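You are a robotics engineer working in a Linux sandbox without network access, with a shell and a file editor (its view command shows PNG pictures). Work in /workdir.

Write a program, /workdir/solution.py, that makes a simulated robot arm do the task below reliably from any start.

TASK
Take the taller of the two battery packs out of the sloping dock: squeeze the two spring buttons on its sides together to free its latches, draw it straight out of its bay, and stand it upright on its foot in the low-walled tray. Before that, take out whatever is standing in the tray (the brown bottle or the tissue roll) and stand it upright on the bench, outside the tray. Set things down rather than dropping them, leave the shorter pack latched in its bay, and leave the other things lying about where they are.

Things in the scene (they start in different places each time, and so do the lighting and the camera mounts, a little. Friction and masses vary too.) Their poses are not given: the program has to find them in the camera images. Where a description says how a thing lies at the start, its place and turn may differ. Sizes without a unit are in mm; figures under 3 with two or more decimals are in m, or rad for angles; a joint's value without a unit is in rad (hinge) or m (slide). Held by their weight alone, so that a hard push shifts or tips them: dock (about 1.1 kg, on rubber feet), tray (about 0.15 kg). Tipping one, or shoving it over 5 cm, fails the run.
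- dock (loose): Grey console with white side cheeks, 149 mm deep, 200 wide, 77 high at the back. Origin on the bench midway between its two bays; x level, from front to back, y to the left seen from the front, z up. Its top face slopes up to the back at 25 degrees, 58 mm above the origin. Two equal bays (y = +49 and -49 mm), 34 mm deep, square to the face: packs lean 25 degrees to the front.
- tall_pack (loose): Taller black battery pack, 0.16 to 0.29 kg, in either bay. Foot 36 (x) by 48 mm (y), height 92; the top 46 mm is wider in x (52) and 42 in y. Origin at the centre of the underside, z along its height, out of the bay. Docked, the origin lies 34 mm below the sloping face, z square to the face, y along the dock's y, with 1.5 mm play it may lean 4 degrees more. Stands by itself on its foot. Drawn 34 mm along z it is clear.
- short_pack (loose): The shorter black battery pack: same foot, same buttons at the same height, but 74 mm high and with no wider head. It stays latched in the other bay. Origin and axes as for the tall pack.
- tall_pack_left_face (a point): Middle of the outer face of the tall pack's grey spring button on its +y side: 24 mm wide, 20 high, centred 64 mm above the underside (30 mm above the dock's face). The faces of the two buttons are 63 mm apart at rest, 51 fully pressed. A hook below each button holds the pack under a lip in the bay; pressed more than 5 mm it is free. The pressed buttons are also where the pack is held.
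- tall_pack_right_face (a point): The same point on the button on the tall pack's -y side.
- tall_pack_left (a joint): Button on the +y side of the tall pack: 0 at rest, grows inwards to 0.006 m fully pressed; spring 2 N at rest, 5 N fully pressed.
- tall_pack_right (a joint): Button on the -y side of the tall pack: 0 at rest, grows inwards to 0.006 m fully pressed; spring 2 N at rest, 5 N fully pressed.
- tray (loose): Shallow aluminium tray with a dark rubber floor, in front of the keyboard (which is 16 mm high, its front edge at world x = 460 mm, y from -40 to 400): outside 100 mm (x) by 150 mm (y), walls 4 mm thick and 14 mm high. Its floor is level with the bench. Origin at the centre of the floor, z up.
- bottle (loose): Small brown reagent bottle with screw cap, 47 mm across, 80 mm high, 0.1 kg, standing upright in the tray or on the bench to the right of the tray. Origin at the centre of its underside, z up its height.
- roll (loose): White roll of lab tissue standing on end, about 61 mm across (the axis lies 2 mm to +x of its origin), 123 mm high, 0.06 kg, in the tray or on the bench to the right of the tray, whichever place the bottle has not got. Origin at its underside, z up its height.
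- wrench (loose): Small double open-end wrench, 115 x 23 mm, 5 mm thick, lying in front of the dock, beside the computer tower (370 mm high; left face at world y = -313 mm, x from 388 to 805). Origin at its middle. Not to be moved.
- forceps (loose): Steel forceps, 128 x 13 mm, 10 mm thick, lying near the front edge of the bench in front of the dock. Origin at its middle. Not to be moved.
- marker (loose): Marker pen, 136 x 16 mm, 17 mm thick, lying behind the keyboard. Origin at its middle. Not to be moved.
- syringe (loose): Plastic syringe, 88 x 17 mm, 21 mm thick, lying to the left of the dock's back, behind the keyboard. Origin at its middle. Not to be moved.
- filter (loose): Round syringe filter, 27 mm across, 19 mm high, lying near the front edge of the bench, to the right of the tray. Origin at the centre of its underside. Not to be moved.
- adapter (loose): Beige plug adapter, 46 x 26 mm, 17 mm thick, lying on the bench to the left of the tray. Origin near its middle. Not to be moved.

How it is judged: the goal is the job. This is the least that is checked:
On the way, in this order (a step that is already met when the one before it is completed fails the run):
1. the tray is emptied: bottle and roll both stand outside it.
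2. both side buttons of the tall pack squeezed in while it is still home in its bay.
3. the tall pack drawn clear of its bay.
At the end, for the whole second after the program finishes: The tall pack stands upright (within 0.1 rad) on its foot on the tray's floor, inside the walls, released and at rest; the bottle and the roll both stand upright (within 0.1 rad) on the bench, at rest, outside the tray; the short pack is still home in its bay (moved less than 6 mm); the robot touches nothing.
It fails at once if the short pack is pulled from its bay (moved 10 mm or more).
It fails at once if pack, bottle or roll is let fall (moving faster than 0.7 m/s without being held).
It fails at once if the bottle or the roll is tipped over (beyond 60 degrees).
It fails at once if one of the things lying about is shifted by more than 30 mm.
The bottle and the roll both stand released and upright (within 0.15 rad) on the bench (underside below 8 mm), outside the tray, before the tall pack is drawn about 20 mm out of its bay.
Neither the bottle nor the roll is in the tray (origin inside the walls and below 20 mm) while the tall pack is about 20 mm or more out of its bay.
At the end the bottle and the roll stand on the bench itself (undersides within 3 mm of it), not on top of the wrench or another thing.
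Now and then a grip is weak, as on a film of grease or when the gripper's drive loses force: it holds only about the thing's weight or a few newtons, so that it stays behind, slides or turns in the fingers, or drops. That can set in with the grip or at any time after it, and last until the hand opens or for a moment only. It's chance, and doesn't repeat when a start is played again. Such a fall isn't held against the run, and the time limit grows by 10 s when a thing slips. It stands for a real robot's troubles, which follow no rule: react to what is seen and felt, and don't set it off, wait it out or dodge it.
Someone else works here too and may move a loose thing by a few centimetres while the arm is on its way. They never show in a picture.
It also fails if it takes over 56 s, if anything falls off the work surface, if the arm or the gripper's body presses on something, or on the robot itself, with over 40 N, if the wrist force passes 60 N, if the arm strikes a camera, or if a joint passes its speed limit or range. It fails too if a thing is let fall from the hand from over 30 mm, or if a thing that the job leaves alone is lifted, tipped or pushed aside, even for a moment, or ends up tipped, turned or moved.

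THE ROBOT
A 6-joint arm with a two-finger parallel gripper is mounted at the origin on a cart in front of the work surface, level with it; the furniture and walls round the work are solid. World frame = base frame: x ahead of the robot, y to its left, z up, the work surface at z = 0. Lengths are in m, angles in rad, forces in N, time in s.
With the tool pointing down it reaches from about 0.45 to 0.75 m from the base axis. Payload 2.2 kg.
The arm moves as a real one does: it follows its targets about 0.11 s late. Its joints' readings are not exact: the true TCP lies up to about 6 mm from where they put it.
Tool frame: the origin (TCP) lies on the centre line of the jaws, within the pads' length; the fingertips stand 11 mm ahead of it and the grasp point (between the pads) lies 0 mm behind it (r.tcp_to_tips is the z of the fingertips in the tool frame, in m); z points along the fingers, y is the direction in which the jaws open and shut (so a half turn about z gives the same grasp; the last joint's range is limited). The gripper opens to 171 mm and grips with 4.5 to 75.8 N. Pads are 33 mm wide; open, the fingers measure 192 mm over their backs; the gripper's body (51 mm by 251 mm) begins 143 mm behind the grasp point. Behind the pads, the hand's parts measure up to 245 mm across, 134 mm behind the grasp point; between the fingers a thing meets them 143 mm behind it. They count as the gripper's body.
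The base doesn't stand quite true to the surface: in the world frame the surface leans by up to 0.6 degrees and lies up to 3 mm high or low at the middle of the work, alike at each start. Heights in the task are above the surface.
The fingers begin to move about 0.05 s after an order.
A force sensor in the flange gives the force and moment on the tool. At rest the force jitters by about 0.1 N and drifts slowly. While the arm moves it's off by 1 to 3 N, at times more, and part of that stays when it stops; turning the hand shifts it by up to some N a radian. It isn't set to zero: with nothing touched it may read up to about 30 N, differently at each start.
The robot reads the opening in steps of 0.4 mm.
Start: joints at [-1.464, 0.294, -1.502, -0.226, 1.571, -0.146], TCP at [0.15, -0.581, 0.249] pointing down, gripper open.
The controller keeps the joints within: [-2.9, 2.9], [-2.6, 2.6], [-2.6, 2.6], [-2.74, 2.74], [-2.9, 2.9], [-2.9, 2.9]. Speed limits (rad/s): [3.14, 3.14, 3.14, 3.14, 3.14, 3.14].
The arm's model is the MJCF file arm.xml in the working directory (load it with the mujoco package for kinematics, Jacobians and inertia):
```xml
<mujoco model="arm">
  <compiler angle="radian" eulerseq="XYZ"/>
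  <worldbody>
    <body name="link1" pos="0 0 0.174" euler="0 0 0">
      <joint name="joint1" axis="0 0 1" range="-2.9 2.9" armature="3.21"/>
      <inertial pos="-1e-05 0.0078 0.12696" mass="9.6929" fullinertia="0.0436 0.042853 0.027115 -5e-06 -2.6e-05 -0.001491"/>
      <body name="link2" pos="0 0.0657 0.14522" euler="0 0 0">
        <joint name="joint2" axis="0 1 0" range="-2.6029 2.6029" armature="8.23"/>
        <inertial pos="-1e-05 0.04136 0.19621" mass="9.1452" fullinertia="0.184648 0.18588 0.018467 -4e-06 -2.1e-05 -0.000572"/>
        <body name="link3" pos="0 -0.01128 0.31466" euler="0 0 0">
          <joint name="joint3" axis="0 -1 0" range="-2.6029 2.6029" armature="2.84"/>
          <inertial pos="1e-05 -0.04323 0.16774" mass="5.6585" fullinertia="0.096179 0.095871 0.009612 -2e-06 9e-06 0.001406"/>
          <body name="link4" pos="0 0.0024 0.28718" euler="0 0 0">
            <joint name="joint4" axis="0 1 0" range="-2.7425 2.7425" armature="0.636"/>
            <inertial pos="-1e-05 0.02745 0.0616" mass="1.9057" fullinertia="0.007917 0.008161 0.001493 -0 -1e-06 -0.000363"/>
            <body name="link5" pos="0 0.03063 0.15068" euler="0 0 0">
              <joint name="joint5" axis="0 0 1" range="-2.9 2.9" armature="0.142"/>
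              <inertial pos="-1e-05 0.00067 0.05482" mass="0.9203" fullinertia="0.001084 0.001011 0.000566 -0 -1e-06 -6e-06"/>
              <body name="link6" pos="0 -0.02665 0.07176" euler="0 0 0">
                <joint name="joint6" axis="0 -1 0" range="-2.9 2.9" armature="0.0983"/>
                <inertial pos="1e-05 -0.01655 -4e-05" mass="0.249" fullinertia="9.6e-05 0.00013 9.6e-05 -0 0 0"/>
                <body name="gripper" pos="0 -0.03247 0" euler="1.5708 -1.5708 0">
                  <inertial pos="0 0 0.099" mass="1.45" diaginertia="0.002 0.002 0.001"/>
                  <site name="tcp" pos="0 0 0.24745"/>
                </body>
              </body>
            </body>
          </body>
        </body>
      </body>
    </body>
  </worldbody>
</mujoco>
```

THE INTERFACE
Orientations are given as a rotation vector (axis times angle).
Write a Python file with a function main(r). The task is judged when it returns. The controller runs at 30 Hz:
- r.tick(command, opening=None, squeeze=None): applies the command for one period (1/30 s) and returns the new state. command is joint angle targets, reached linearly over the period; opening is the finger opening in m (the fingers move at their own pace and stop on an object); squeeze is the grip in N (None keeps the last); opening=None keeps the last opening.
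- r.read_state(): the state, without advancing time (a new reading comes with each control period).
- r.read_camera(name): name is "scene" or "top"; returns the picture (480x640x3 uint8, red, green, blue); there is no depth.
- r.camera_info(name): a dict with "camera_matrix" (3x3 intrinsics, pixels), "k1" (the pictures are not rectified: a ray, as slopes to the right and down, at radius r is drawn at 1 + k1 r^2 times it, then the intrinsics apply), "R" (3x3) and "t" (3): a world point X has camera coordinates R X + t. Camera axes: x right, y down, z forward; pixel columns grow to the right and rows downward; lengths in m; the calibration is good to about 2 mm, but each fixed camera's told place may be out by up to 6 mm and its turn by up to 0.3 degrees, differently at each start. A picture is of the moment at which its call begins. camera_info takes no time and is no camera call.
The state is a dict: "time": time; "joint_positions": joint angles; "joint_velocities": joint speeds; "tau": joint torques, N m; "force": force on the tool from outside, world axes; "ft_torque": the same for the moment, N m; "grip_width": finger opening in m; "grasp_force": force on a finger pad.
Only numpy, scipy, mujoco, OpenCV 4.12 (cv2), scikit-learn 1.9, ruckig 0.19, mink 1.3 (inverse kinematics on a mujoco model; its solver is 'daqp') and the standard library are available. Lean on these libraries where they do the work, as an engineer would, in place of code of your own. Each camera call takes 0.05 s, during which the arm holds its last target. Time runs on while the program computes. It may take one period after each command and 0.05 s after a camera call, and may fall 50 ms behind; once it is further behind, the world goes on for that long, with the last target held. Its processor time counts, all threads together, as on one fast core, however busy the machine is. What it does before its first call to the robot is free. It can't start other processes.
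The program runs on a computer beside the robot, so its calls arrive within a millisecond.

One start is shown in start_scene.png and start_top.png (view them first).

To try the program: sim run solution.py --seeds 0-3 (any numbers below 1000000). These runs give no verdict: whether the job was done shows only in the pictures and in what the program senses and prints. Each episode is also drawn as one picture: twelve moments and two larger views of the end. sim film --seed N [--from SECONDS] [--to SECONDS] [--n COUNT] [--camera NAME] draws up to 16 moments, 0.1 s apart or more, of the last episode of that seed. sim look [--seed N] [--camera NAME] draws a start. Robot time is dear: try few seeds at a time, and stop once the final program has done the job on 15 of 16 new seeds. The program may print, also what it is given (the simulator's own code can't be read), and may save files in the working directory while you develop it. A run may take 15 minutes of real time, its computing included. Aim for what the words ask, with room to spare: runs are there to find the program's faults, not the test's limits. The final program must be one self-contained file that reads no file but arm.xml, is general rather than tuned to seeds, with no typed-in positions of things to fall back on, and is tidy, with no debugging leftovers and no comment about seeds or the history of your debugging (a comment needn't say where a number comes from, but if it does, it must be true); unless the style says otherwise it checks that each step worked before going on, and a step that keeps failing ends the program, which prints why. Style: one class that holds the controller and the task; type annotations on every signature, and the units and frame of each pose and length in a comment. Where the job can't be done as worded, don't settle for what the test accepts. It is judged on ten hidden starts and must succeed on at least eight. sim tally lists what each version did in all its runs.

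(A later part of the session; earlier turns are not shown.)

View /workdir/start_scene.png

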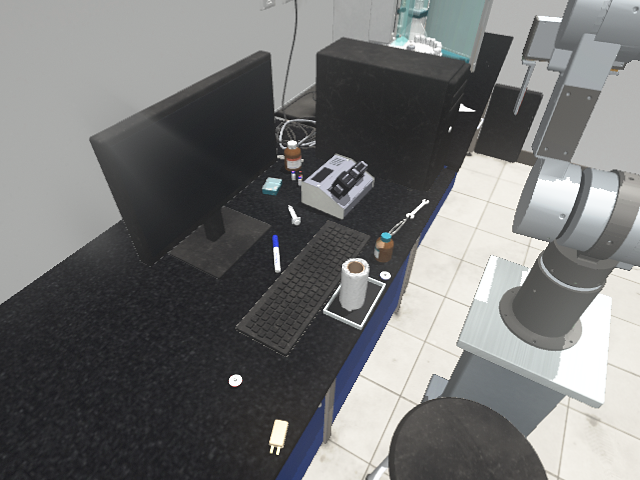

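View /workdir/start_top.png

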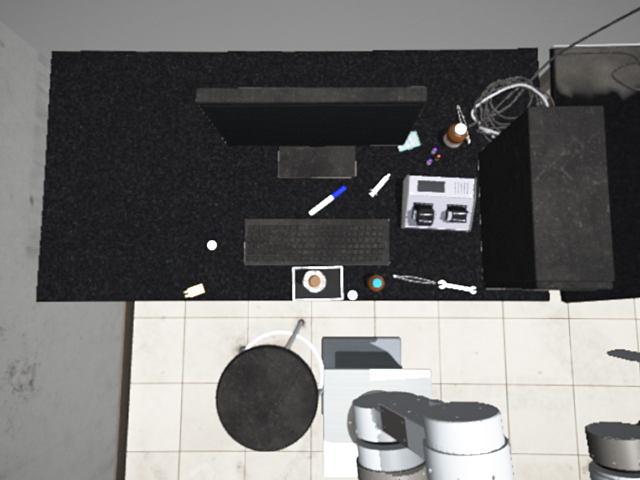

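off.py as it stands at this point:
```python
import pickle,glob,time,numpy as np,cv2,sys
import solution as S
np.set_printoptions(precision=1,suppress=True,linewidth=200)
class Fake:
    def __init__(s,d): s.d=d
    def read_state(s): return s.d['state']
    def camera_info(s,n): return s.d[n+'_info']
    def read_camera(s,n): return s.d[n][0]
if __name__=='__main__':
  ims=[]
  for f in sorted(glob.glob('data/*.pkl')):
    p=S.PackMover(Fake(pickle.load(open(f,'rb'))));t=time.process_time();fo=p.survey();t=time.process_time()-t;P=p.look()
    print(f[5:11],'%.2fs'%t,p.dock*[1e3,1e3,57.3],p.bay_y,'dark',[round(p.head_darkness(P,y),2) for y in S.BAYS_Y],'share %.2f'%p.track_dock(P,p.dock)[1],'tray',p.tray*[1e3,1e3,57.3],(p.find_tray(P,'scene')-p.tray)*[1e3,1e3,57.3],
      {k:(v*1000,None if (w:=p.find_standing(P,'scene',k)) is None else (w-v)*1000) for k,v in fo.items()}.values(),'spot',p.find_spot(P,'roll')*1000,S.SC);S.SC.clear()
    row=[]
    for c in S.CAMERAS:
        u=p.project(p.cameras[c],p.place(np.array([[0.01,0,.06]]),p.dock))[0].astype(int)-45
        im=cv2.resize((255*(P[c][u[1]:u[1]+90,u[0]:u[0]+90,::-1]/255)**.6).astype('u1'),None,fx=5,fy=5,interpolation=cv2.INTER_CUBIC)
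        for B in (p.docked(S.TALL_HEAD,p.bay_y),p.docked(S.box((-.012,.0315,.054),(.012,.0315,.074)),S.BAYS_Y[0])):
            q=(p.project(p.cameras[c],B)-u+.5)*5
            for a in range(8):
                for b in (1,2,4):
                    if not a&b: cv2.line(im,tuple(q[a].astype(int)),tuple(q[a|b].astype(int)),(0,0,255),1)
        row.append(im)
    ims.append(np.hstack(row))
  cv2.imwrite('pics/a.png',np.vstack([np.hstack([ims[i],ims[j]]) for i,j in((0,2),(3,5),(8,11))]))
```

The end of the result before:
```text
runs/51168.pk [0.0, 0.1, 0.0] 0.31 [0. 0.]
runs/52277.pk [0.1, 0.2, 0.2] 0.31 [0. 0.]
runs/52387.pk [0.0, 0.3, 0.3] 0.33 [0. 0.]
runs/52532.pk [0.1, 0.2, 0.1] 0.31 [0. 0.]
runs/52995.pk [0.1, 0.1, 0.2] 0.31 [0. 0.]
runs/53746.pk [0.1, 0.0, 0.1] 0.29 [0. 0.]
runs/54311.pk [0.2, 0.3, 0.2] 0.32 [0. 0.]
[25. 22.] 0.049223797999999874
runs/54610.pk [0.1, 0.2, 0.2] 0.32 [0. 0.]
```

```bash
cd /workdir; cat solution.py | sed -n '1,135p;400,900p'; awk 'length>104' solution.py | wc -l
```

```bash
cd /workdir; cat > exp.py <<'E'

def run(self):
    self.survey(); P=self.look(); g=self.greys(P)
    c=lambda y,h:self.stripe_contrast(g,lambda q:self.docked(q,self.dock,y),h,3)
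    ev=[c(y,TALL_HEIGHT)+c(-y,SHORT_HEIGHT) for y in (self.bay_y,-self.bay_y)]
    lean=-self.button_grip(self.dock)[5]; a=self.plan_swivel() if lean>MAX_LEAN else 0
    d=np.r_[self.swivelled(self.dock[:2],self.pivot(self.dock),a),self.dock[2]+a]
    sc={k:self.find_standing(P,'scene',k,v) for k,v in self.standing.items()}
    th=[k for k,v in self.standing.items() if self.in_tray(v)]
    print('R',(self.dock*[1e3,1e3,57.3]).round(),self.bay_y,np.round(ev),'share %.2f'%self.track_dock(P,self.dock)[1],'lean',np.degrees([lean,a,-self.button_grip(d)[5]]).round(),th,[None if v is None else round(float(np.linalg.norm(v-self.standing[k]))*1e3) for k,v in sc.items()],(self.tray*1e3).round(),((self.find_tray(P,'scene')-self.tray)*1e3).round(),(self.find_spot(P,'roll')*1e3).round())
    import pickle;pickle.dump({**{n:[P[n]] for n in CAMERAS},**{n+'_info':self.robot.camera_info(n) for n in CAMERAS},'state':self.state},open('data2/%05d.pkl'%int(self.robot.camera_info('top')['t'][1]*1e5),'wb'))
PackMover.run=run
E
mkdir -p data2; cat solution.py exp.py > dev2.py; sim run dev2.py --seeds 100-123 | grep -v -e peaks -e printed -e drawn | paste - - | sed 's/: ran[^\t]*\t *//'
```

```text
"""Empty the tray, unlatch the tall battery pack from its dock and stand it in the tray.

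Units are m, rad, N and s unless a comment says otherwise.
World frame: the robot's base frame (x ahead, y left, z up), with z = 0 on the bench.
A hand pose is (x, y, z, yaw, pitch, roll): the TCP in the world frame, then intrinsic z-y-x
Euler angles. All three angles zero means fingers straight down and jaws along world y.
A flat pose is (x, y, yaw) of a thing's origin on the bench, in the world frame.
"""
import itertools
from typing import Any, Callable, Optional, Sequence

import cv2
import mink
import mujoco
import numpy as np
import ruckig
from scipy.optimize import least_squares
from scipy.spatial.transform import Rotation

Array = np.ndarray
Camera = dict[str, Any]
Pictures = dict[str, Array]
Outline = tuple[str, Camera, Array]  # camera's name, camera, a convex body's corners (m, world)


def box(low: Sequence[float], high: Sequence[float]) -> Array:
    """The corners of the box between two opposite corners (m, the caller's frame)."""
    return np.array(list(itertools.product(*zip(low, high))))


PERIOD = 1 / 30  # s
CAMERAS = ("top", "scene")
DOWN = np.array([0, 0, -1.0])  # world frame

# Furniture (m, world frame). The keyboard is the landmark that the cameras are corrected on.
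KEYBOARD = np.array([(x, y, 0.015) for x in (0.460, 0.599) for y in (-0.040, 0.400)])
TOWER_FACE_Y = -0.313
TOWER_HEIGHT = 0.370
# The part of the bench that is searched (m, world frame), as a grid.
CELL = 0.002
GRID_X = np.arange(0.32, 0.80, CELL)
GRID_Y = np.arange(-0.34, 0.62, CELL)

# Dock (m, dock frame): the corners of its outline, the bays' y, the face's slope (rad) and height.
DOCK = np.array([(x, y, z) for y in (-0.101, 0.101) for x, z in
                 ((-0.049, 0), (-0.049, 0.035), (0.036, 0.075), (0.097, 0.075), (0.097, 0))])
BAYS_Y = (0.049, -0.049)
SLOPE = np.radians(25)
FACE_HEIGHT = 0.058
BAY_DEPTH = 0.034
PACK_PITCH = -SLOPE - np.radians(3.5)  # rad: a docked pack rests on the front of its play
# Packs (m, pack frame).
TALL_HEIGHT = 0.092
SHORT_HEIGHT = 0.074
STRIPE_X = 0.010  # two light stripes run across each pack's top, this far either side of the middle
BUTTON_HEIGHT = 0.064
BUTTON_LENGTH = 0.020
PRESSED_WIDTH = 0.051  # between the buttons' faces
# Tray (m, tray frame): half sizes to the middle of the rim, and the rim's height.
TRAY_HALF = np.array([0.048, 0.073])
TRAY_HEIGHT = 0.014
# Bottle and roll (m, own frame): width, height, height of the coloured disc on top by which they
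# are found, and height at which they are gripped.
STANDING = {
    "bottle": {"width": 0.047, "height": 0.080, "mark": 0.075, "grip": 0.034},
    "roll": {"width": 0.061, "height": 0.123, "mark": 0.121, "grip": 0.050},
}

# Hand (m, tool frame): the parts that could meet the tower, and the light part seen in pictures.
HAND_HULL = np.vstack([box((-0.0255, -0.1255, -0.247), (0.0255, 0.1255, -0.143)),
                       box((-0.0165, -0.1225, -0.143), (0.0165, 0.1225, -0.134))])
HAND_SEEN = box((-0.0267, -0.1263, -0.245), (0.0267, 0.1263, -0.157))
FINGER_THICKNESS = 0.0105
FINGERS_DOWN = np.diag([1.0, -1.0, -1.0])  # tool axes in the world frame at zero angles

# The hand is wider than the room between the right bay and the tower, so there it leans to the
# left. Past MAX_LEAN a pad rests on the pack's head before its button is fully pressed.
TOWER_MARGIN = 0.003  # m
MAX_LEAN = np.radians(14.5)
EASY_LEAN = np.radians(12.5)  # what a swivel of the dock aims for
MAX_SWIVEL = np.radians(18)
DRAW = 0.060  # m along the bay: clears it even if the pack has slid to the fingertips
TRAVEL_Z = 0.205  # m, world: TCP height at which fingers and pack pass over all on the bench
CARRY_GAP = 0.028  # m, from the bench to the underside of a thing carried low
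CARRY_YAW = -0.55  # rad, world: the scene camera sees the bottle or the roll between the fingers
PACK_OPENING = 0.079  # m
SEATING = 0.004  # m that leaning pads slide down the buttons as they close
ATTEMPTS = 4


class PackMover:
    """Sight, arm control and the task."""

    def __init__(self, robot: Any) -> None:
        cv2.setNumThreads(1)
        self.config = mink.Configuration(mujoco.MjModel.from_xml_path("arm.xml"))
        self.tcp_task = mink.FrameTask("tcp", "site", position_cost=1.0, orientation_cost=0.3)
        self.joint_limits = [mink.ConfigurationLimit(self.config.model)]
        self.robot = robot
        self.state = robot.read_state()
        self.joints = np.array(self.state["joint_positions"])  # rad, last command
        self.offset = np.zeros(3)  # m, world: the TCP as seen, less the TCP by joint readings
        self.pose = self.measured_pose()  # hand pose, last command
        self.cameras = {name: dict(robot.camera_info(name)) for name in CAMERAS}
        self.dock = np.zeros(3)  # flat pose, set by survey()
        self.tray = np.zeros(3)  # flat pose, set by survey()
        self.bay_y = 0.0  # m, dock frame: the tall pack's bay, set by survey()
        self.perch = np.zeros(2)  # m, see on_tall_pack(): zero while the tall pack is home
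        self.grip_height = BUTTON_HEIGHT  # m, pack frame: where the TCP holds the pack
        self.standing: dict[str, Array] = {}  # m, world x and y: bottle and roll, as last seen
        self.spot = np.zeros(2)  # m, world: the clear place for what stands in the tray
        self.clutter = np.zeros((len(GRID_X), len(GRID_Y)), bool)  # grid cells taken at the start

    def say(self, text: str) -> None:
        print(f"{self.state['time']:5.1f} s  {text}")

    # ---------------------------------------------------------------- geometry

    @staticmethod
    def rotation(angles: Array) -> Array:
        """The matrix of (yaw, pitch, roll) in rad."""
        return Rotation.from_euler("ZYX", angles).as_matrix()

    @staticmethod
    def place(points: Array, flat: Array) -> Array:
        """Points (m, a thing's frame) in the world frame, given the thing's flat pose."""
        c, s = np.cos(flat[2]), np.sin(flat[2])
        return points @ np.array([[c, s, 0], [-s, c, 0], [0, 0, 1]]) + [flat[0], flat[1], 0]

    def docked(self, points: Array, dock: Array, bay_y: float) -> Array:
        """Points (m, pack frame) in the world frame, for the pack at bay_y (m) of a flat pose."""
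        tilted = (points - [0.002, 0, BAY_DEPTH]) @ self.rotation(np.array([0, PACK_PITCH, 0])).T
        return self.place(tilted + [0, bay_y, FACE_HEIGHT], dock)

    @staticmethod
            around = 1 - colour
        else:
            disc = 0.016
            colour = np.clip(((red - blue) / (red + 20) - 0.08) / 0.08, 0, 1)
            around = (1 - colour) * np.clip(blue / 50 - 2, 0, 1)
        scores = mean_between(colour, 0, disc) * mean_between(around, disc + 0.003, disc + 0.011)
        x, y = np.meshgrid(GRID_X, GRID_Y, indexing="ij")
        if near is not None:
            scores[np.hypot(x - near[0], y - near[1]) > 0.10] = 0
        if scores.max() < 0.35:
            return None
        best = scores.argmax()
        mass = colour * (np.hypot(x - x.flat[best], y - y.flat[best]) < disc + 0.005)
        return np.array([np.sum(mass * x), np.sum(mass * y)]) / mass.sum()

    def find_clutter(self, pictures: Pictures, name: str) -> Array:
        """The grid cells in which a camera sees something other than the bare bench."""
        light = cv2.blur(self.plan_view(pictures, name, 0.0).max(axis=2), (3, 3))
        return light > np.percentile(light, 30) + 45

    @staticmethod
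    def cells_under(corners: Array, margin: float) -> Array:
        """The grid cells within margin (m) of a convex body's corners (m, world), seen in plan."""
        cells = np.round((corners[:, 1::-1] - [GRID_Y[0], GRID_X[0]]) / CELL).astype(np.int32)
        outside = np.ones((len(GRID_X), len(GRID_Y)), np.uint8)
        cv2.fillConvexPoly(outside, cv2.convexHull(cells), 0)
        return CELL * cv2.distanceTransform(outside, cv2.DIST_L2, 3) <= margin

    def find_spot(self, pictures: Pictures, thing: str) -> Array:
        """A clear place (m, world x and y) for a thing, left of the tray and so off the pack's way."""
        x, y = np.meshgrid(GRID_X, GRID_Y, indexing="ij")
        low, high = KEYBOARD.min(axis=0), KEYBOARD.max(axis=0)
        taken = self.clutter | self.find_clutter(pictures, "scene")
        taken |= (x > low[0]) & (x < high[0]) & (y > low[1]) & (y < high[1])
        room = CELL * cv2.distanceTransform((~taken).astype(np.uint8), cv2.DIST_L2, 5)
        room[(np.hypot(x, y) > 0.73) | (y < self.tray[1] + TRAY_HALF[1])] = 0
        way = np.hypot(x - self.tray[0], y - self.tray[1])
        best = np.argmax(np.minimum(room, 0.055) - 0.05 * way)
        if room.flat[best] < STANDING[thing]["width"] / 2 + 0.008:
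            raise RuntimeError(f"there is no clear place on the bench for the {thing}")
        return np.array([x.flat[best], y.flat[best]])

    def find_hand(self, pictures: Pictures) -> None:
        """Measure how far the resting hand is from where the joint readings put it."""
        def outlines(x: Array) -> list[Outline]:
            turn = cv2.Rodrigues(x[3:])[0]
            body, *fingers = [(part - pose[:3]) @ turn.T + pose[:3] + x[:3] for part in parts]
            return [("top", self.cameras["top"], body)] + [
                ("scene", self.cameras["scene"], part) for part in (body, *fingers)]

        pose = self.measured_pose()
        half = self.state["grip_width"] / 2
        parts = [self.on_hand(part, pose) for part in (HAND_SEEN, *(
            box((-0.0155, side * half, -0.100), (0.0155, side * (half + 0.013), 0.011))
            for side in (-1, 1)))]
        # The logarithm makes the step to the dark bench outweigh the shading on the hand.
        greys = {name: 100 * np.log(np.clip(picture.max(axis=2), 35, 170).astype(np.float32))
                 for name, picture in pictures.items()}
        x, share = self.fit(greys, outlines, np.zeros(6), np.full(6, 0.004), (6, 4, 3, 2, 1.5))
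        if share > 0.25 and np.linalg.norm(self.offset + x[:3]) < 0.014:
            self.shift_hand(x[:3])

    # ---------------------------------------------------------------- arm

    def measured_pose(self) -> Array:
        """The hand pose by the latest joint readings."""
        self.config.update(np.array(self.state["joint_positions"]))
        tcp = self.config.get_transform_frame_to_world("tcp", "site")
        angles = Rotation.from_matrix(tcp.rotation().as_matrix() @ FINGERS_DOWN).as_euler("ZYX")
        return np.r_[tcp.translation() + self.offset, angles]

    def shift_hand(self, error: Array) -> None:
        """Take in that the hand lies further by error (m, world) than was believed."""
        self.offset = self.offset + error
        self.pose = self.pose + np.r_[error, 0, 0, 0]

    def step(self, pose: Array, opening: Optional[float] = None,
             squeeze: Optional[float] = None) -> None:
        """Command a hand pose, an opening (m) and a squeeze (N) for one period."""
        turn = mink.SO3.from_matrix(self.rotation(pose[3:]) @ FINGERS_DOWN)
        self.tcp_task.set_target(mink.SE3.from_rotation_and_translation(turn, pose[:3] - self.offset))
        self.config.update(self.joints)
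        for _ in range(3):
            change = mink.solve_ik(self.config, [self.tcp_task], 1.0, "daqp", damping=1e-6,
                                   limits=self.joint_limits)
            self.config.integrate_inplace(change, 1.0)
        if np.linalg.norm(self.tcp_task.compute_error(self.config)[:3]) > 0.01:
            raise RuntimeError(f"the hand cannot reach {np.round(pose[:3], 3)}")
        change = self.config.q - self.joints
        self.joints = self.joints + change / max(1.0, np.abs(change).max() / (2.5 * PERIOD))
        self.pose = np.array(pose)
        self.state = self.robot.tick(self.joints, opening=opening, squeeze=squeeze)

    def move(self, *poses: Array, speed: float = 0.45,
             stop: Optional[Callable[[], bool]] = None) -> bool:
        """Go by way of hand poses, rounding the corners, at up to speed (m/s) along each axis.

        Returns False, with the hand held where it is, as soon as stop() says so.
        """
        planner = ruckig.Ruckig(6, PERIOD)
        wish, plan = ruckig.InputParameter(6), ruckig.OutputParameter(6)
        wish.synchronization = ruckig.Synchronization.Phase
        wish.current_position = self.pose
        wish.max_velocity = [speed] * 3 + [1.3] * 3
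        wish.max_acceleration = [1.2] * 3 + [3.5] * 3
        wish.max_jerk = [8.0] * 3 + [25.0] * 3
        for index, pose in enumerate(poses):
            wish.target_position = pose
            rounding = 0.3 if index + 1 < len(poses) else 0.0  # s
            while True:
                planner.update(wish, plan)
                plan.pass_to_input(wish)
                self.step(np.array(plan.new_position))
                if stop is not None and stop():
                    self.step(self.measured_pose())
                    return False
                if plan.time >= plan.trajectory.duration - rounding:
                    break
        return True

    def rest(self, seconds: float = 0.25) -> Array:
        """Hold still, and return the force reading (N, world) over the last periods."""
        forces = []
        for _ in range(max(1, round(seconds / PERIOD))):
            self.step(self.pose)
            forces.append(self.state["force"])
        return np.mean(forces[-3:], axis=0)

    def raised(self, z: float) -> Array:
        """The commanded hand pose, with the TCP at height z (m, world)."""
        return np.r_[self.pose[:2], z, self.pose[3:]]

    def jaws(self, opening: float, squeeze: Optional[float] = None) -> float:
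        """Drive the fingers towards an opening (m) until they stop; return where (m)."""
        widths = []
        while len(widths) < 6 or (np.ptp(widths[-4:]) > 0.0005 and len(widths) < 60):
            self.step(self.pose, opening, squeeze)
            widths.append(self.state["grip_width"])
        return widths[-1]

    def slide_in(self, pose: Array) -> bool:
        """Bring the open fingers round a thing, to a hand pose; False if they meet something."""
        zero = self.rest(0.1)
        return self.move(pose, speed=0.10, stop=lambda: np.linalg.norm(self.state["force"] - zero) > 8)

    def feel(self, direction: Array, clear: float, limit: float) -> bool:
        """Advance along a direction (world) until something is touched; False if nothing is.

        Contact is expected after clear (m), from where the hand creeps, and before limit (m).
        """
        def touched() -> bool:
            return (zero - self.state["force"]) @ direction > 3.5

        zero = self.rest(0.2)
        start, way = self.pose, np.r_[direction, 0, 0, 0]
        return not (self.move(start + max(clear, 0) * way, speed=0.045, stop=touched)
                    and self.move(start + limit * way, speed=0.014, stop=touched))

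    def set_down(self, z: float, beyond: float) -> bool:
        """Lower the held thing until it is felt to land.
< truncated lines 296-352 >
...ctures, thing)
                return seen
            self.say(f"the {thing} has been moved")
            where, way = seen, []
        raise RuntimeError(f"the {thing} keeps moving")

    def update_tray(self, pictures: Pictures) -> None:
        seen = self.find_tray(pictures, "scene")
        if seen is not None:
            self.tray = seen

    def sag(self, thing: str, mark: Array) -> float:
        """How far (m) a held thing has slid down; mark (m, world) is from the TCP to its disc."""
        expected = self.measured_pose()[:3] + mark
        seen = self.find_standing(self.look(["scene"]), "scene", thing, expected,
                                  expected[2] - STANDING[thing]["mark"])
        if seen is None:
            return np.nan
        to_camera = self.eye("scene") - expected
        return float((seen - expected[:2]) @ to_camera[:2] * to_camera[2] / np.sum(to_camera[:2] ** 2))

    def carry_out(self, thing: str, where: Array) -> None:
        """Grip the thing that stands at where (m, world), and set it down on the clear spot.

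        If it slides out of the grip on the way, it is let go where it comes to stand.
        """
        size = STANDING[thing]
        self.move(np.r_[where, self.pose[2:]])
        if not self.slide_in(self.raised(size["grip"])):
            self.say(f"the fingers met something on the way down to the {thing}")
            return
        seen = self.find_standing(self.look(["scene"]), "scene", thing, where)
        if seen is not None and np.linalg.norm(seen - where) > 0.008:
            self.say(f"the {thing} is not between the fingers")
            return
        if abs(self.jaws(0.0, 20.0) - size["width"]) > 0.008:
            self.say(f"the grip on the {thing} is not sound")
            return
        mark = np.array([0, 0, size["mark"] - size["grip"]])
        bias = np.nan_to_num(self.sag(thing, mark))
        ticks = itertools.count(1)

        def slipped() -> bool:
            if next(ticks) % 3:
                return False
            here = self.measured_pose()
            gap = here[2] - size["grip"] - self.sag(thing, mark) + bias
            behind_rim = self.in_tray(here, 0.006 - size["width"] / 2)
            return gap < (TRAY_HEIGHT + 0.004 if behind_rim else 0.008)

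        self.move(self.raised(size["grip"] + CARRY_GAP), speed=0.1)
        self.rest()
        if not self.move(np.r_[self.spot, self.pose[2:]], speed=0.16, stop=slipped):
            self.say(f"the {thing} slid down in the fingers")
        self.set_down(size["grip"], 0.008)

    def empty_tray(self) -> None:
        """Take the bottle or the roll out of the tray and stand it on the bench."""
        thing = min(STANDING, key=lambda name: np.linalg.norm(self.standing[name] - self.tray[:2]))
        size, where, way = STANDING[thing], self.standing[thing], self.pass_tower()
        for _ in range(ATTEMPTS):
            self.carry_out(thing, self.hover_over(thing, where, way))
            self.jaws(size["width"] + 0.04)
            self.move(self.raised(size["height"] + 0.04), speed=0.3)
            self.rest(0.1)
            pictures = self.look(["scene"])
            self.update_tray(pictures)
            where, way = self.find_standing(pictures, "scene", thing, self.pose), []
            if where is None:
                raise RuntimeError(f"the {thing} is no longer to be seen standing")
            if np.linalg.norm(where - self.spot) < 0.015 and not self.in_tray(where, size["width"] / 2):
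                self.standing[thing] = where
                self.say(f"the {thing} stands on the bench")
                return
        raise RuntimeError(f"the {thing} could not be taken out of the tray")

    def button_grip(self, dock: Array) -> Array:
        """The hand pose at the buttons, for a dock's flat pose: the least lean that clears the tower."""
        buttons = self.on_tall_pack(np.array([0, 0, BUTTON_HEIGHT]), dock, self.perch)
        pitch = PACK_PITCH - self.perch_tilt(self.perch)
        needed = TOWER_MARGIN + max(0.0, -DRAW * self.bay_axis(dock)[1])
        for lean in np.radians(np.arange(0, 30, 0.25)):
            # How far (m) the fingertips pass the buttons' middle; the lower one must miss the foot.
            past = np.interp(lean, np.radians([0, 5, 15, 24]), [0.019, 0.014, 0.0075, 0.006])
            pose = self.backed_off(np.r_[buttons, dock[2], pitch, -lean], self.robot.tcp_to_tips - past)
            if self.tower_gap(pose) >= needed:
                return pose
        raise RuntimeError("the tower leaves the hand no room at the tall pack")

    def update_dock(self, pictures: Pictures) -> float:
        """Find the dock again; return how far (m) the tall pack's bay is from where it was."""
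        flat, share = self.track_dock(pictures, self.dock)
        if share < 0.75 or np.linalg.norm(flat[:2] - self.dock[:2]) > 0.003:
            guesses = [self.dock + [x, y, 0] for x in (-0.025, 0, 0.025) for y in (-0.025, 0, 0.025)]
            guesses.append(self.search_dock(pictures))
            flat, _ = max((self.track_dock(pictures, guess, (7, 5)) for guess in guesses),
                          key=lambda result: result[1])
            flat, share = self.track_dock(pictures, flat, (5, 4, 2.5, 1.5))
        if share < 0.5:
            raise RuntimeError("the dock cannot be found again")
        old, new = (self.docked(np.zeros(3), dock, self.bay_y) for dock in (self.dock, flat))
        self.dock = flat
        return float(np.linalg.norm(new - old))

    def hover_at_dock(self, distance: float) -> Pictures:
        """Hold the hand at distance (m) before the buttons; return the pictures that confirm it."""
        for _ in range(ATTEMPTS):
            self.move(self.backed_off(self.button_grip(self.dock), distance))
            self.rest(0.2)
            pictures = self.look()
            if self.update_dock(pictures) < 0.006:
                return pictures
            self.say("the dock has been moved")
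        raise RuntimeError("the dock keeps moving")

    def reach_dock(self) -> None:
        """Go to the tall pack, and take the hand's height from a touch on its top."""
        self.step(self.pose, 0.0, 10.0)
        hover = self.backed_off(self.button_grip(self.dock), 0.10)
        self.move(self.raised(TRAVEL_Z), np.r_[hover[0], hover[1] + 0.03, TRAVEL_Z, hover[3:]], hover)
        self.find_hand(self.hover_at_dock(0.10))
        for _ in range(ATTEMPTS):
            angles = self.button_grip(self.dock)[3:]
            axis = self.rotation(np.r_[angles[:2], 0])[:, 2]
            top = self.docked(np.array([0, 0, TALL_HEIGHT]), self.dock, self.bay_y)
            # Leaning, the shut fingers touch with the outer edge of the lower tip.
            edge = np.array([0, -FINGER_THICKNESS, self.robot.tcp_to_tips])  # m, tool frame
            touch = np.r_[top - self.on_hand(edge, np.r_[0, 0, 0, angles]), angles]
            touch[:3] += 0.012 * np.cross(axis, self.rotation(angles)[:, 0])
            self.move(touch + np.r_[0.016 * axis, 0, 0, 0], speed=0.15)
            touched = self.feel(-axis, 0.0, 0.025)
            error = (self.pose[:3] - touch[:3]) @ axis
            self.move(self.backed_off(self.pose, 0.012))
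            if touched and self.update_dock(self.look()) < 0.006:
                self.shift_hand(np.array([0, 0, -error / axis[2]]))
                return
            self.hover_at_dock(0.10)
        raise RuntimeError("the tall pack's top is not where it was seen")

    def grip_buttons(self) -> Optional[Array]:
        """Close on both buttons alike; return the untouched force reading (N, world), or None."""
        self.jaws(PACK_OPENING)
        self.hover_at_dock(0.055)
        grip = self.button_grip(self.dock)
        self.move(self.backed_off(grip, 0.055))
        seating = SEATING if -grip[5] > np.radians(5) else 0.0
        if not self.slide_in(self.backed_off(grip, seating)):
            self.say("the fingers met something on the way to the buttons")
            return None
        zero = self.rest(0.2)
        _, jaw_axis, backwards = self.rotation(grip[3:]).T
        pressed = self.held_width(-grip[5])
        for opening in np.linspace(pressed + 0.016, pressed + 0.003, 12):
            self.give_way(zero, jaw_axis[None], np.zeros(3), opening, 7.0)
        # Leaning pads that stick would rock the pack as the buttons go in: keep them sliding.
        for _ in range(12):
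            self.give_way(zero, jaw_axis[None], -backwards * seating / (12 * PERIOD), 0.0, 9.0)
        for _ in range(12):
            self.give_way(zero, np.eye(3), np.zeros(3), 0.0, 45.0)
        return zero

    def let_go_at_dock(self) -> None:
        self.jaws(PACK_OPENING)
        self.move(self.backed_off(self.pose, 0.055), speed=0.15)

    def plan_swivel(self) -> float:
        """The least turn (rad) of the dock about the short pack that lets the hand lean easily.

        It is cut short where the dock would come near the tower or anything on the bench.
        """
        taken = self.clutter.copy()
        pictures = self.look(["scene"])
        for thing, where in self.standing.items():
            seen = self.find_standing(pictures, "scene", thing, where)
            if seen is not None:
                taken |= self.cells_under(seen[None], STANDING[thing]["width"] / 2 + 0.003)
        taken &= ~self.cells_under(self.place(DOCK, self.dock), 0.005)
        best = 0.0
        for angle in -np.arange(0.02, MAX_SWIVEL, 0.02):
            dock = np.r_[self.swivelled(self.dock[:2], self.pivot(self.dock), angle),
                         self.dock[2] + angle]
            corners = self.place(DOCK, dock)
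            if (corners[:, 1].min() < TOWER_FACE_Y + 0.006
                    or np.any(taken & self.cells_under(corners, 0.005))):
                break
            best = angle
            if -self.button_grip(dock)[5] <= EASY_LEAN:
                break
        return best

    def swivel_dock(self, angle: float) -> None:
        """By the docked tall pack, turn the dock through angle (rad) about the short pack."""
        zero = self.grip_buttons()
        centre, goal = self.pivot(self.dock), self.dock[2] + angle
        for _ in range(8 if zero is not None else 0):
            turn, pivot = np.clip(goal - self.dock[2], -0.06, 0.0), self.pivot(self.dock)
            if turn > -0.012 and np.linalg.norm(pivot - centre) < 0.0025:
                break
            pose = self.pose + [0, 0, 0, turn, 0, 0]
            pose[:2] = self.swivelled(pose[:2], pivot, turn) + centre - pivot
            pose[1] += max(0.0, 0.002 - self.tower_gap(pose))
            if not self.move(pose, speed=0.03,
                             stop=lambda: np.linalg.norm(self.state["force"] - zero) > 25):
                break
            self.rest(0.15)
            self.dock, _ = self.track_dock(self.look(), self.dock + [0, 0, turn / 2])
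        self.let_go_at_dock()
        self.say(f"swivelled the dock {np.degrees(goal - angle - self.dock[2]):.0f} degrees to make "
                 f"room; the short pack is {np.linalg.norm(self.pivot(self.dock) - centre) * 1000:.0f}"
                 " mm from where it was")

    def held_width(self, lean: float) -> float:
        """The opening (m) with both buttons pressed in by pads that lean (rad) against them."""
        return PRESSED_WIDTH * np.cos(lean) + BUTTON_LENGTH * np.sin(lean)

    def draw_pack(self, slack: float) -> bool:
        """Squeeze the buttons and draw the pack clear; if that fails, leave it in its bay.

        slack (m) is how much wider than fully pressed the grip may be.
        """
        zero = self.grip_buttons()
        if zero is None:
            return False
        width, start = self.state["grip_width"], self.pose
        if not PRESSED_WIDTH - 0.0025 < width < self.held_width(-start[5]) + slack:
            self.say("the buttons are not pressed in")
            return False
        axis = self.bay_axis(self.dock)
        foot = self.on_tall_pack(np.zeros(3), self.dock, self.perch)
        self.grip_height = float(np.linalg.norm(start[:3] - foot))
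        across = self.rotation(np.array([self.dock[2], -SLOPE, 0]))[:, :2].T
        drawn, strained = 0.0, 0
        while drawn < DRAW:
            speed = np.interp(drawn, [0.004, 0.014, DRAW - 0.01, DRAW], [0.018, 0.07, 0.07, 0.03])
            self.give_way(zero, across, speed * axis)
            drawn += speed * PERIOD
            strained = strained + 1 if (zero - self.state["force"]) @ axis > 7.5 else 0
            slipped = abs(self.state["grip_width"] - width) > 0.0045 or self.state["grasp_force"] < 8
            if strained > 1 or slipped:
                self.say("the grip on the pack gave way" if slipped else "the pack is still latched")
                self.move(start, speed=0.04, stop=lambda: (self.state["force"] - zero) @ axis > 5)
                return False
        return True

    def take_pack(self) -> None:
        """Get the tall pack out of the dock and into the hand."""
        self.reach_dock()
        swivels = 0
        for attempt in range(ATTEMPTS):
            while swivels < 2 and not self.perch.any() and -self.button_grip(self.dock)[5] > MAX_LEAN:
                swivels += 1
                angle = self.plan_swivel()
                if angle:
                    self.swivel_dock(angle)
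            if self.draw_pack(0.001 + 0.0015 * attempt):
                self.say("the tall pack is out of its bay")
                return
            self.let_go_at_dock()
            self.perch = self.find_perch(self.hover_at_dock(0.15))
        raise RuntimeError("the tall pack could not be drawn out")

    def carry_pose(self, where: Array, lean: float) -> Array:
        """The hand pose that holds the pack upright and low over where (m, world x and y).

        lean (rad) is the hand's against the pack when it was gripped; the opening tells how far
        the pack has since come square to the pads.
        """
        width = self.state["grip_width"]
        if width < 0.035:
            raise RuntimeError("the tall pack fell out of the hand")
        leans = np.linspace(0, lean, 30)
        lean = leans[self.held_width(leans) <= max(width + 0.0015, PRESSED_WIDTH)].max()
        return np.r_[where, self.grip_height + CARRY_GAP, self.tray[2], 0, -lean]

    def lower_over_keys(self, where: Array, lean: float) -> None:
        """Come down to carrying height at where (m, world), allowing for a pack that has slid."""
        low = self.carry_pose(where, lean)
        by_head = self.state["grip_width"] < PRESSED_WIDTH - 0.003
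        slide = 0.04 if by_head else 0.02  # m, the most by which it can be too low for the keys
        self.move(low + [0, 0, slide, 0, 0, 0], speed=0.3)
        if self.feel(DOWN, slide, slide + 0.003):
            self.say("the pack has slid down in the fingers")
            self.grip_height = self.pose[2] - KEYBOARD[0, 2]
            self.move(self.carry_pose(where, lean))

1
```

```text
seed 100R [ 602. -192.    3.] 0.049 [226. -42.] share 0.97 lean [0. 0. 0.] ['roll'] [1, 1] [404. 262.   0.] [ 0. -4.  0.] [406. 398.]
seed 101R [ 586. -179.    2.] -0.049 [273. -10.] share 0.95 lean [17. -8. 12.] ['bottle'] [3, 1] [402. 304.   0.] [0. 0. 0.] [444. 450.]
seed 102R [ 516. -177.    3.] -0.049 [ 289. -105.] share 0.95 lean [18. -8. 12.] ['roll'] [1, 2] [402. 310.   0.] [ 2. -2. 52.] [426. 446.]
seed 103R [ 587. -177.   -3.] 0.049 [314.  35.] share 0.94 lean [0. 0. 0.] ['roll'] [2, 2] [400. 218.   0.] [4. 0. 0.] [404. 350.]
seed 104R [ 607. -172.   -5.] 0.049 [375.  60.] share 0.96 lean [0. 0. 0.] ['bottle'] [3, 2] [404. 200.   0.] [0. 4. 0.] [406. 356.]
seed 105R [ 609. -160.   -9.] -0.049 [346. 138.] share 0.96 lean [5. 0. 5.] ['roll'] [2, 0] [404. 220.   0.] [ 0. -2.  0.] [406. 374.]
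seed 106R [ 587. -196.    1.] 0.049 [203.   9.] share 0.97 lean [0. 0. 0.] ['roll'] [0, 2] [402. 216.   0.] [2. 2. 0.] [406. 346.]
seed 107R [ 526. -171.   -2.] 0.049 [327.  -9.] share 0.98 lean [0. 0. 0.] ['roll'] [1, 3] [400. 198.   0.] [ 4.  0. 52.] [406. 356.]
seed 108R [ 577. -176.   -3.] 0.049 [352.  -1.] share 0.97 lean [0. 0. 0.] ['bottle'] [2, 1] [402. 210.   0.] [0. 0. 0.] [406. 366.]
seed 109R [ 649. -125.  -19.] 0.049 [353. 120.] share 0.90 lean [0. 0. 0.] ['bottle'] [2, 2] [402. 284.   0.] [2. 0. 0.] [416. 426.]
seed 110R [ 627. -171.   -9.] 0.049 [310. 106.] share 0.97 lean [0. 0. 0.] ['roll'] [2, 2] [406. 244.   0.] [ 0. -4.  0.] [406. 392.]
seed 111R [ 628. -167.    9.] 0.049 [162. -55.] share 0.96 lean [0. 0. 0.] ['bottle'] [3, 2] [404. 230.   0.] [2. 0. 0.] [408. 414.]
seed 112R [ 590. -162.   -6.] 0.049 [359.  66.] share 0.93 lean [0. 0. 0.] ['bottle'] [4, 1] [406. 318.   0.] [0. 0. 0.] [418. 452.]
seed 113R [ 528. -174.   -5.] -0.049 [307. -18.] share 0.95 lean [12.  0. 12.] ['roll'] [0, 2] [404. 212.  52.] [  0.   0. -52.] [406. 380.]
seed 114R [ 615. -179.   -6.] 0.049 [397.  69.] share 0.94 lean [0. 0. 0.] ['bottle'] [1, 1] [400. 218.   0.] [2. 0. 0.] [406. 352.]
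seed 115R [ 611. -168.   15.] -0.049 [324. -95.] share 0.90 lean [ 23. -14.  12.] ['roll'] [1, 3] [406. 236.   0.] [-2.  0.  0.] [410. 424.]
seed 116R [ 597. -172.    6.] -0.049 [290. -17.] share 0.95 lean [18. -7. 12.] ['bottle'] [2, 1] [406. 174.   0.] [0. 0. 0.] [406. 342.]
seed 117R [ 607. -151.    8.] -0.049 [403. -43.] share 0.94 lean [13.  0. 13.] ['roll'] [0, 1] [404. 212.   0.] [ 2. -2.  0.] [406. 354.]
seed 118R [ 618. -153.    4.] -0.049 [332.  19.] share 0.95 lean [10.  0. 10.] ['bottle'] [3, 2] [402. 242.   0.] [2. 0. 0.] [406. 372.]
seed 119R [ 611. -169.    8.] 0.049 [331. -38.] share 0.97 lean [0. 0. 0.] ['roll'] [0, 2] [404. 262. -52.] [ 0.  2. 52.] [410. 424.]
seed 120R [ 637. -169.   12.] 0.049 [411. -94.] share 0.89 lean [0. 0. 0.] ['bottle'] [3, 2] [402. 252.   0.] [2. 0. 0.] [406. 386.]
seed 121R [ 522. -177.    1.] -0.049 [286. -83.] share 0.95 lean [16. -6. 12.] ['roll'] [1, 2] [404. 220.   0.] [0. 2. 0.] [406. 352.]
seed 122R [ 612. -182.  -10.] 0.049 [329.  96.] share 0.97 lean [0. 0. 0.] ['roll'] [1, 2] [404. 298.   0.] [0. 0. 0.] [408. 432.]
seed 123R [ 603. -193.   -3.] -0.049 [279.  89.] share 0.96 lean [18. -6. 15.] ['bottle'] [1, 2] [402. 280.   0.] [ 2. -2.  0.] [462. 456.]
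24 run
```

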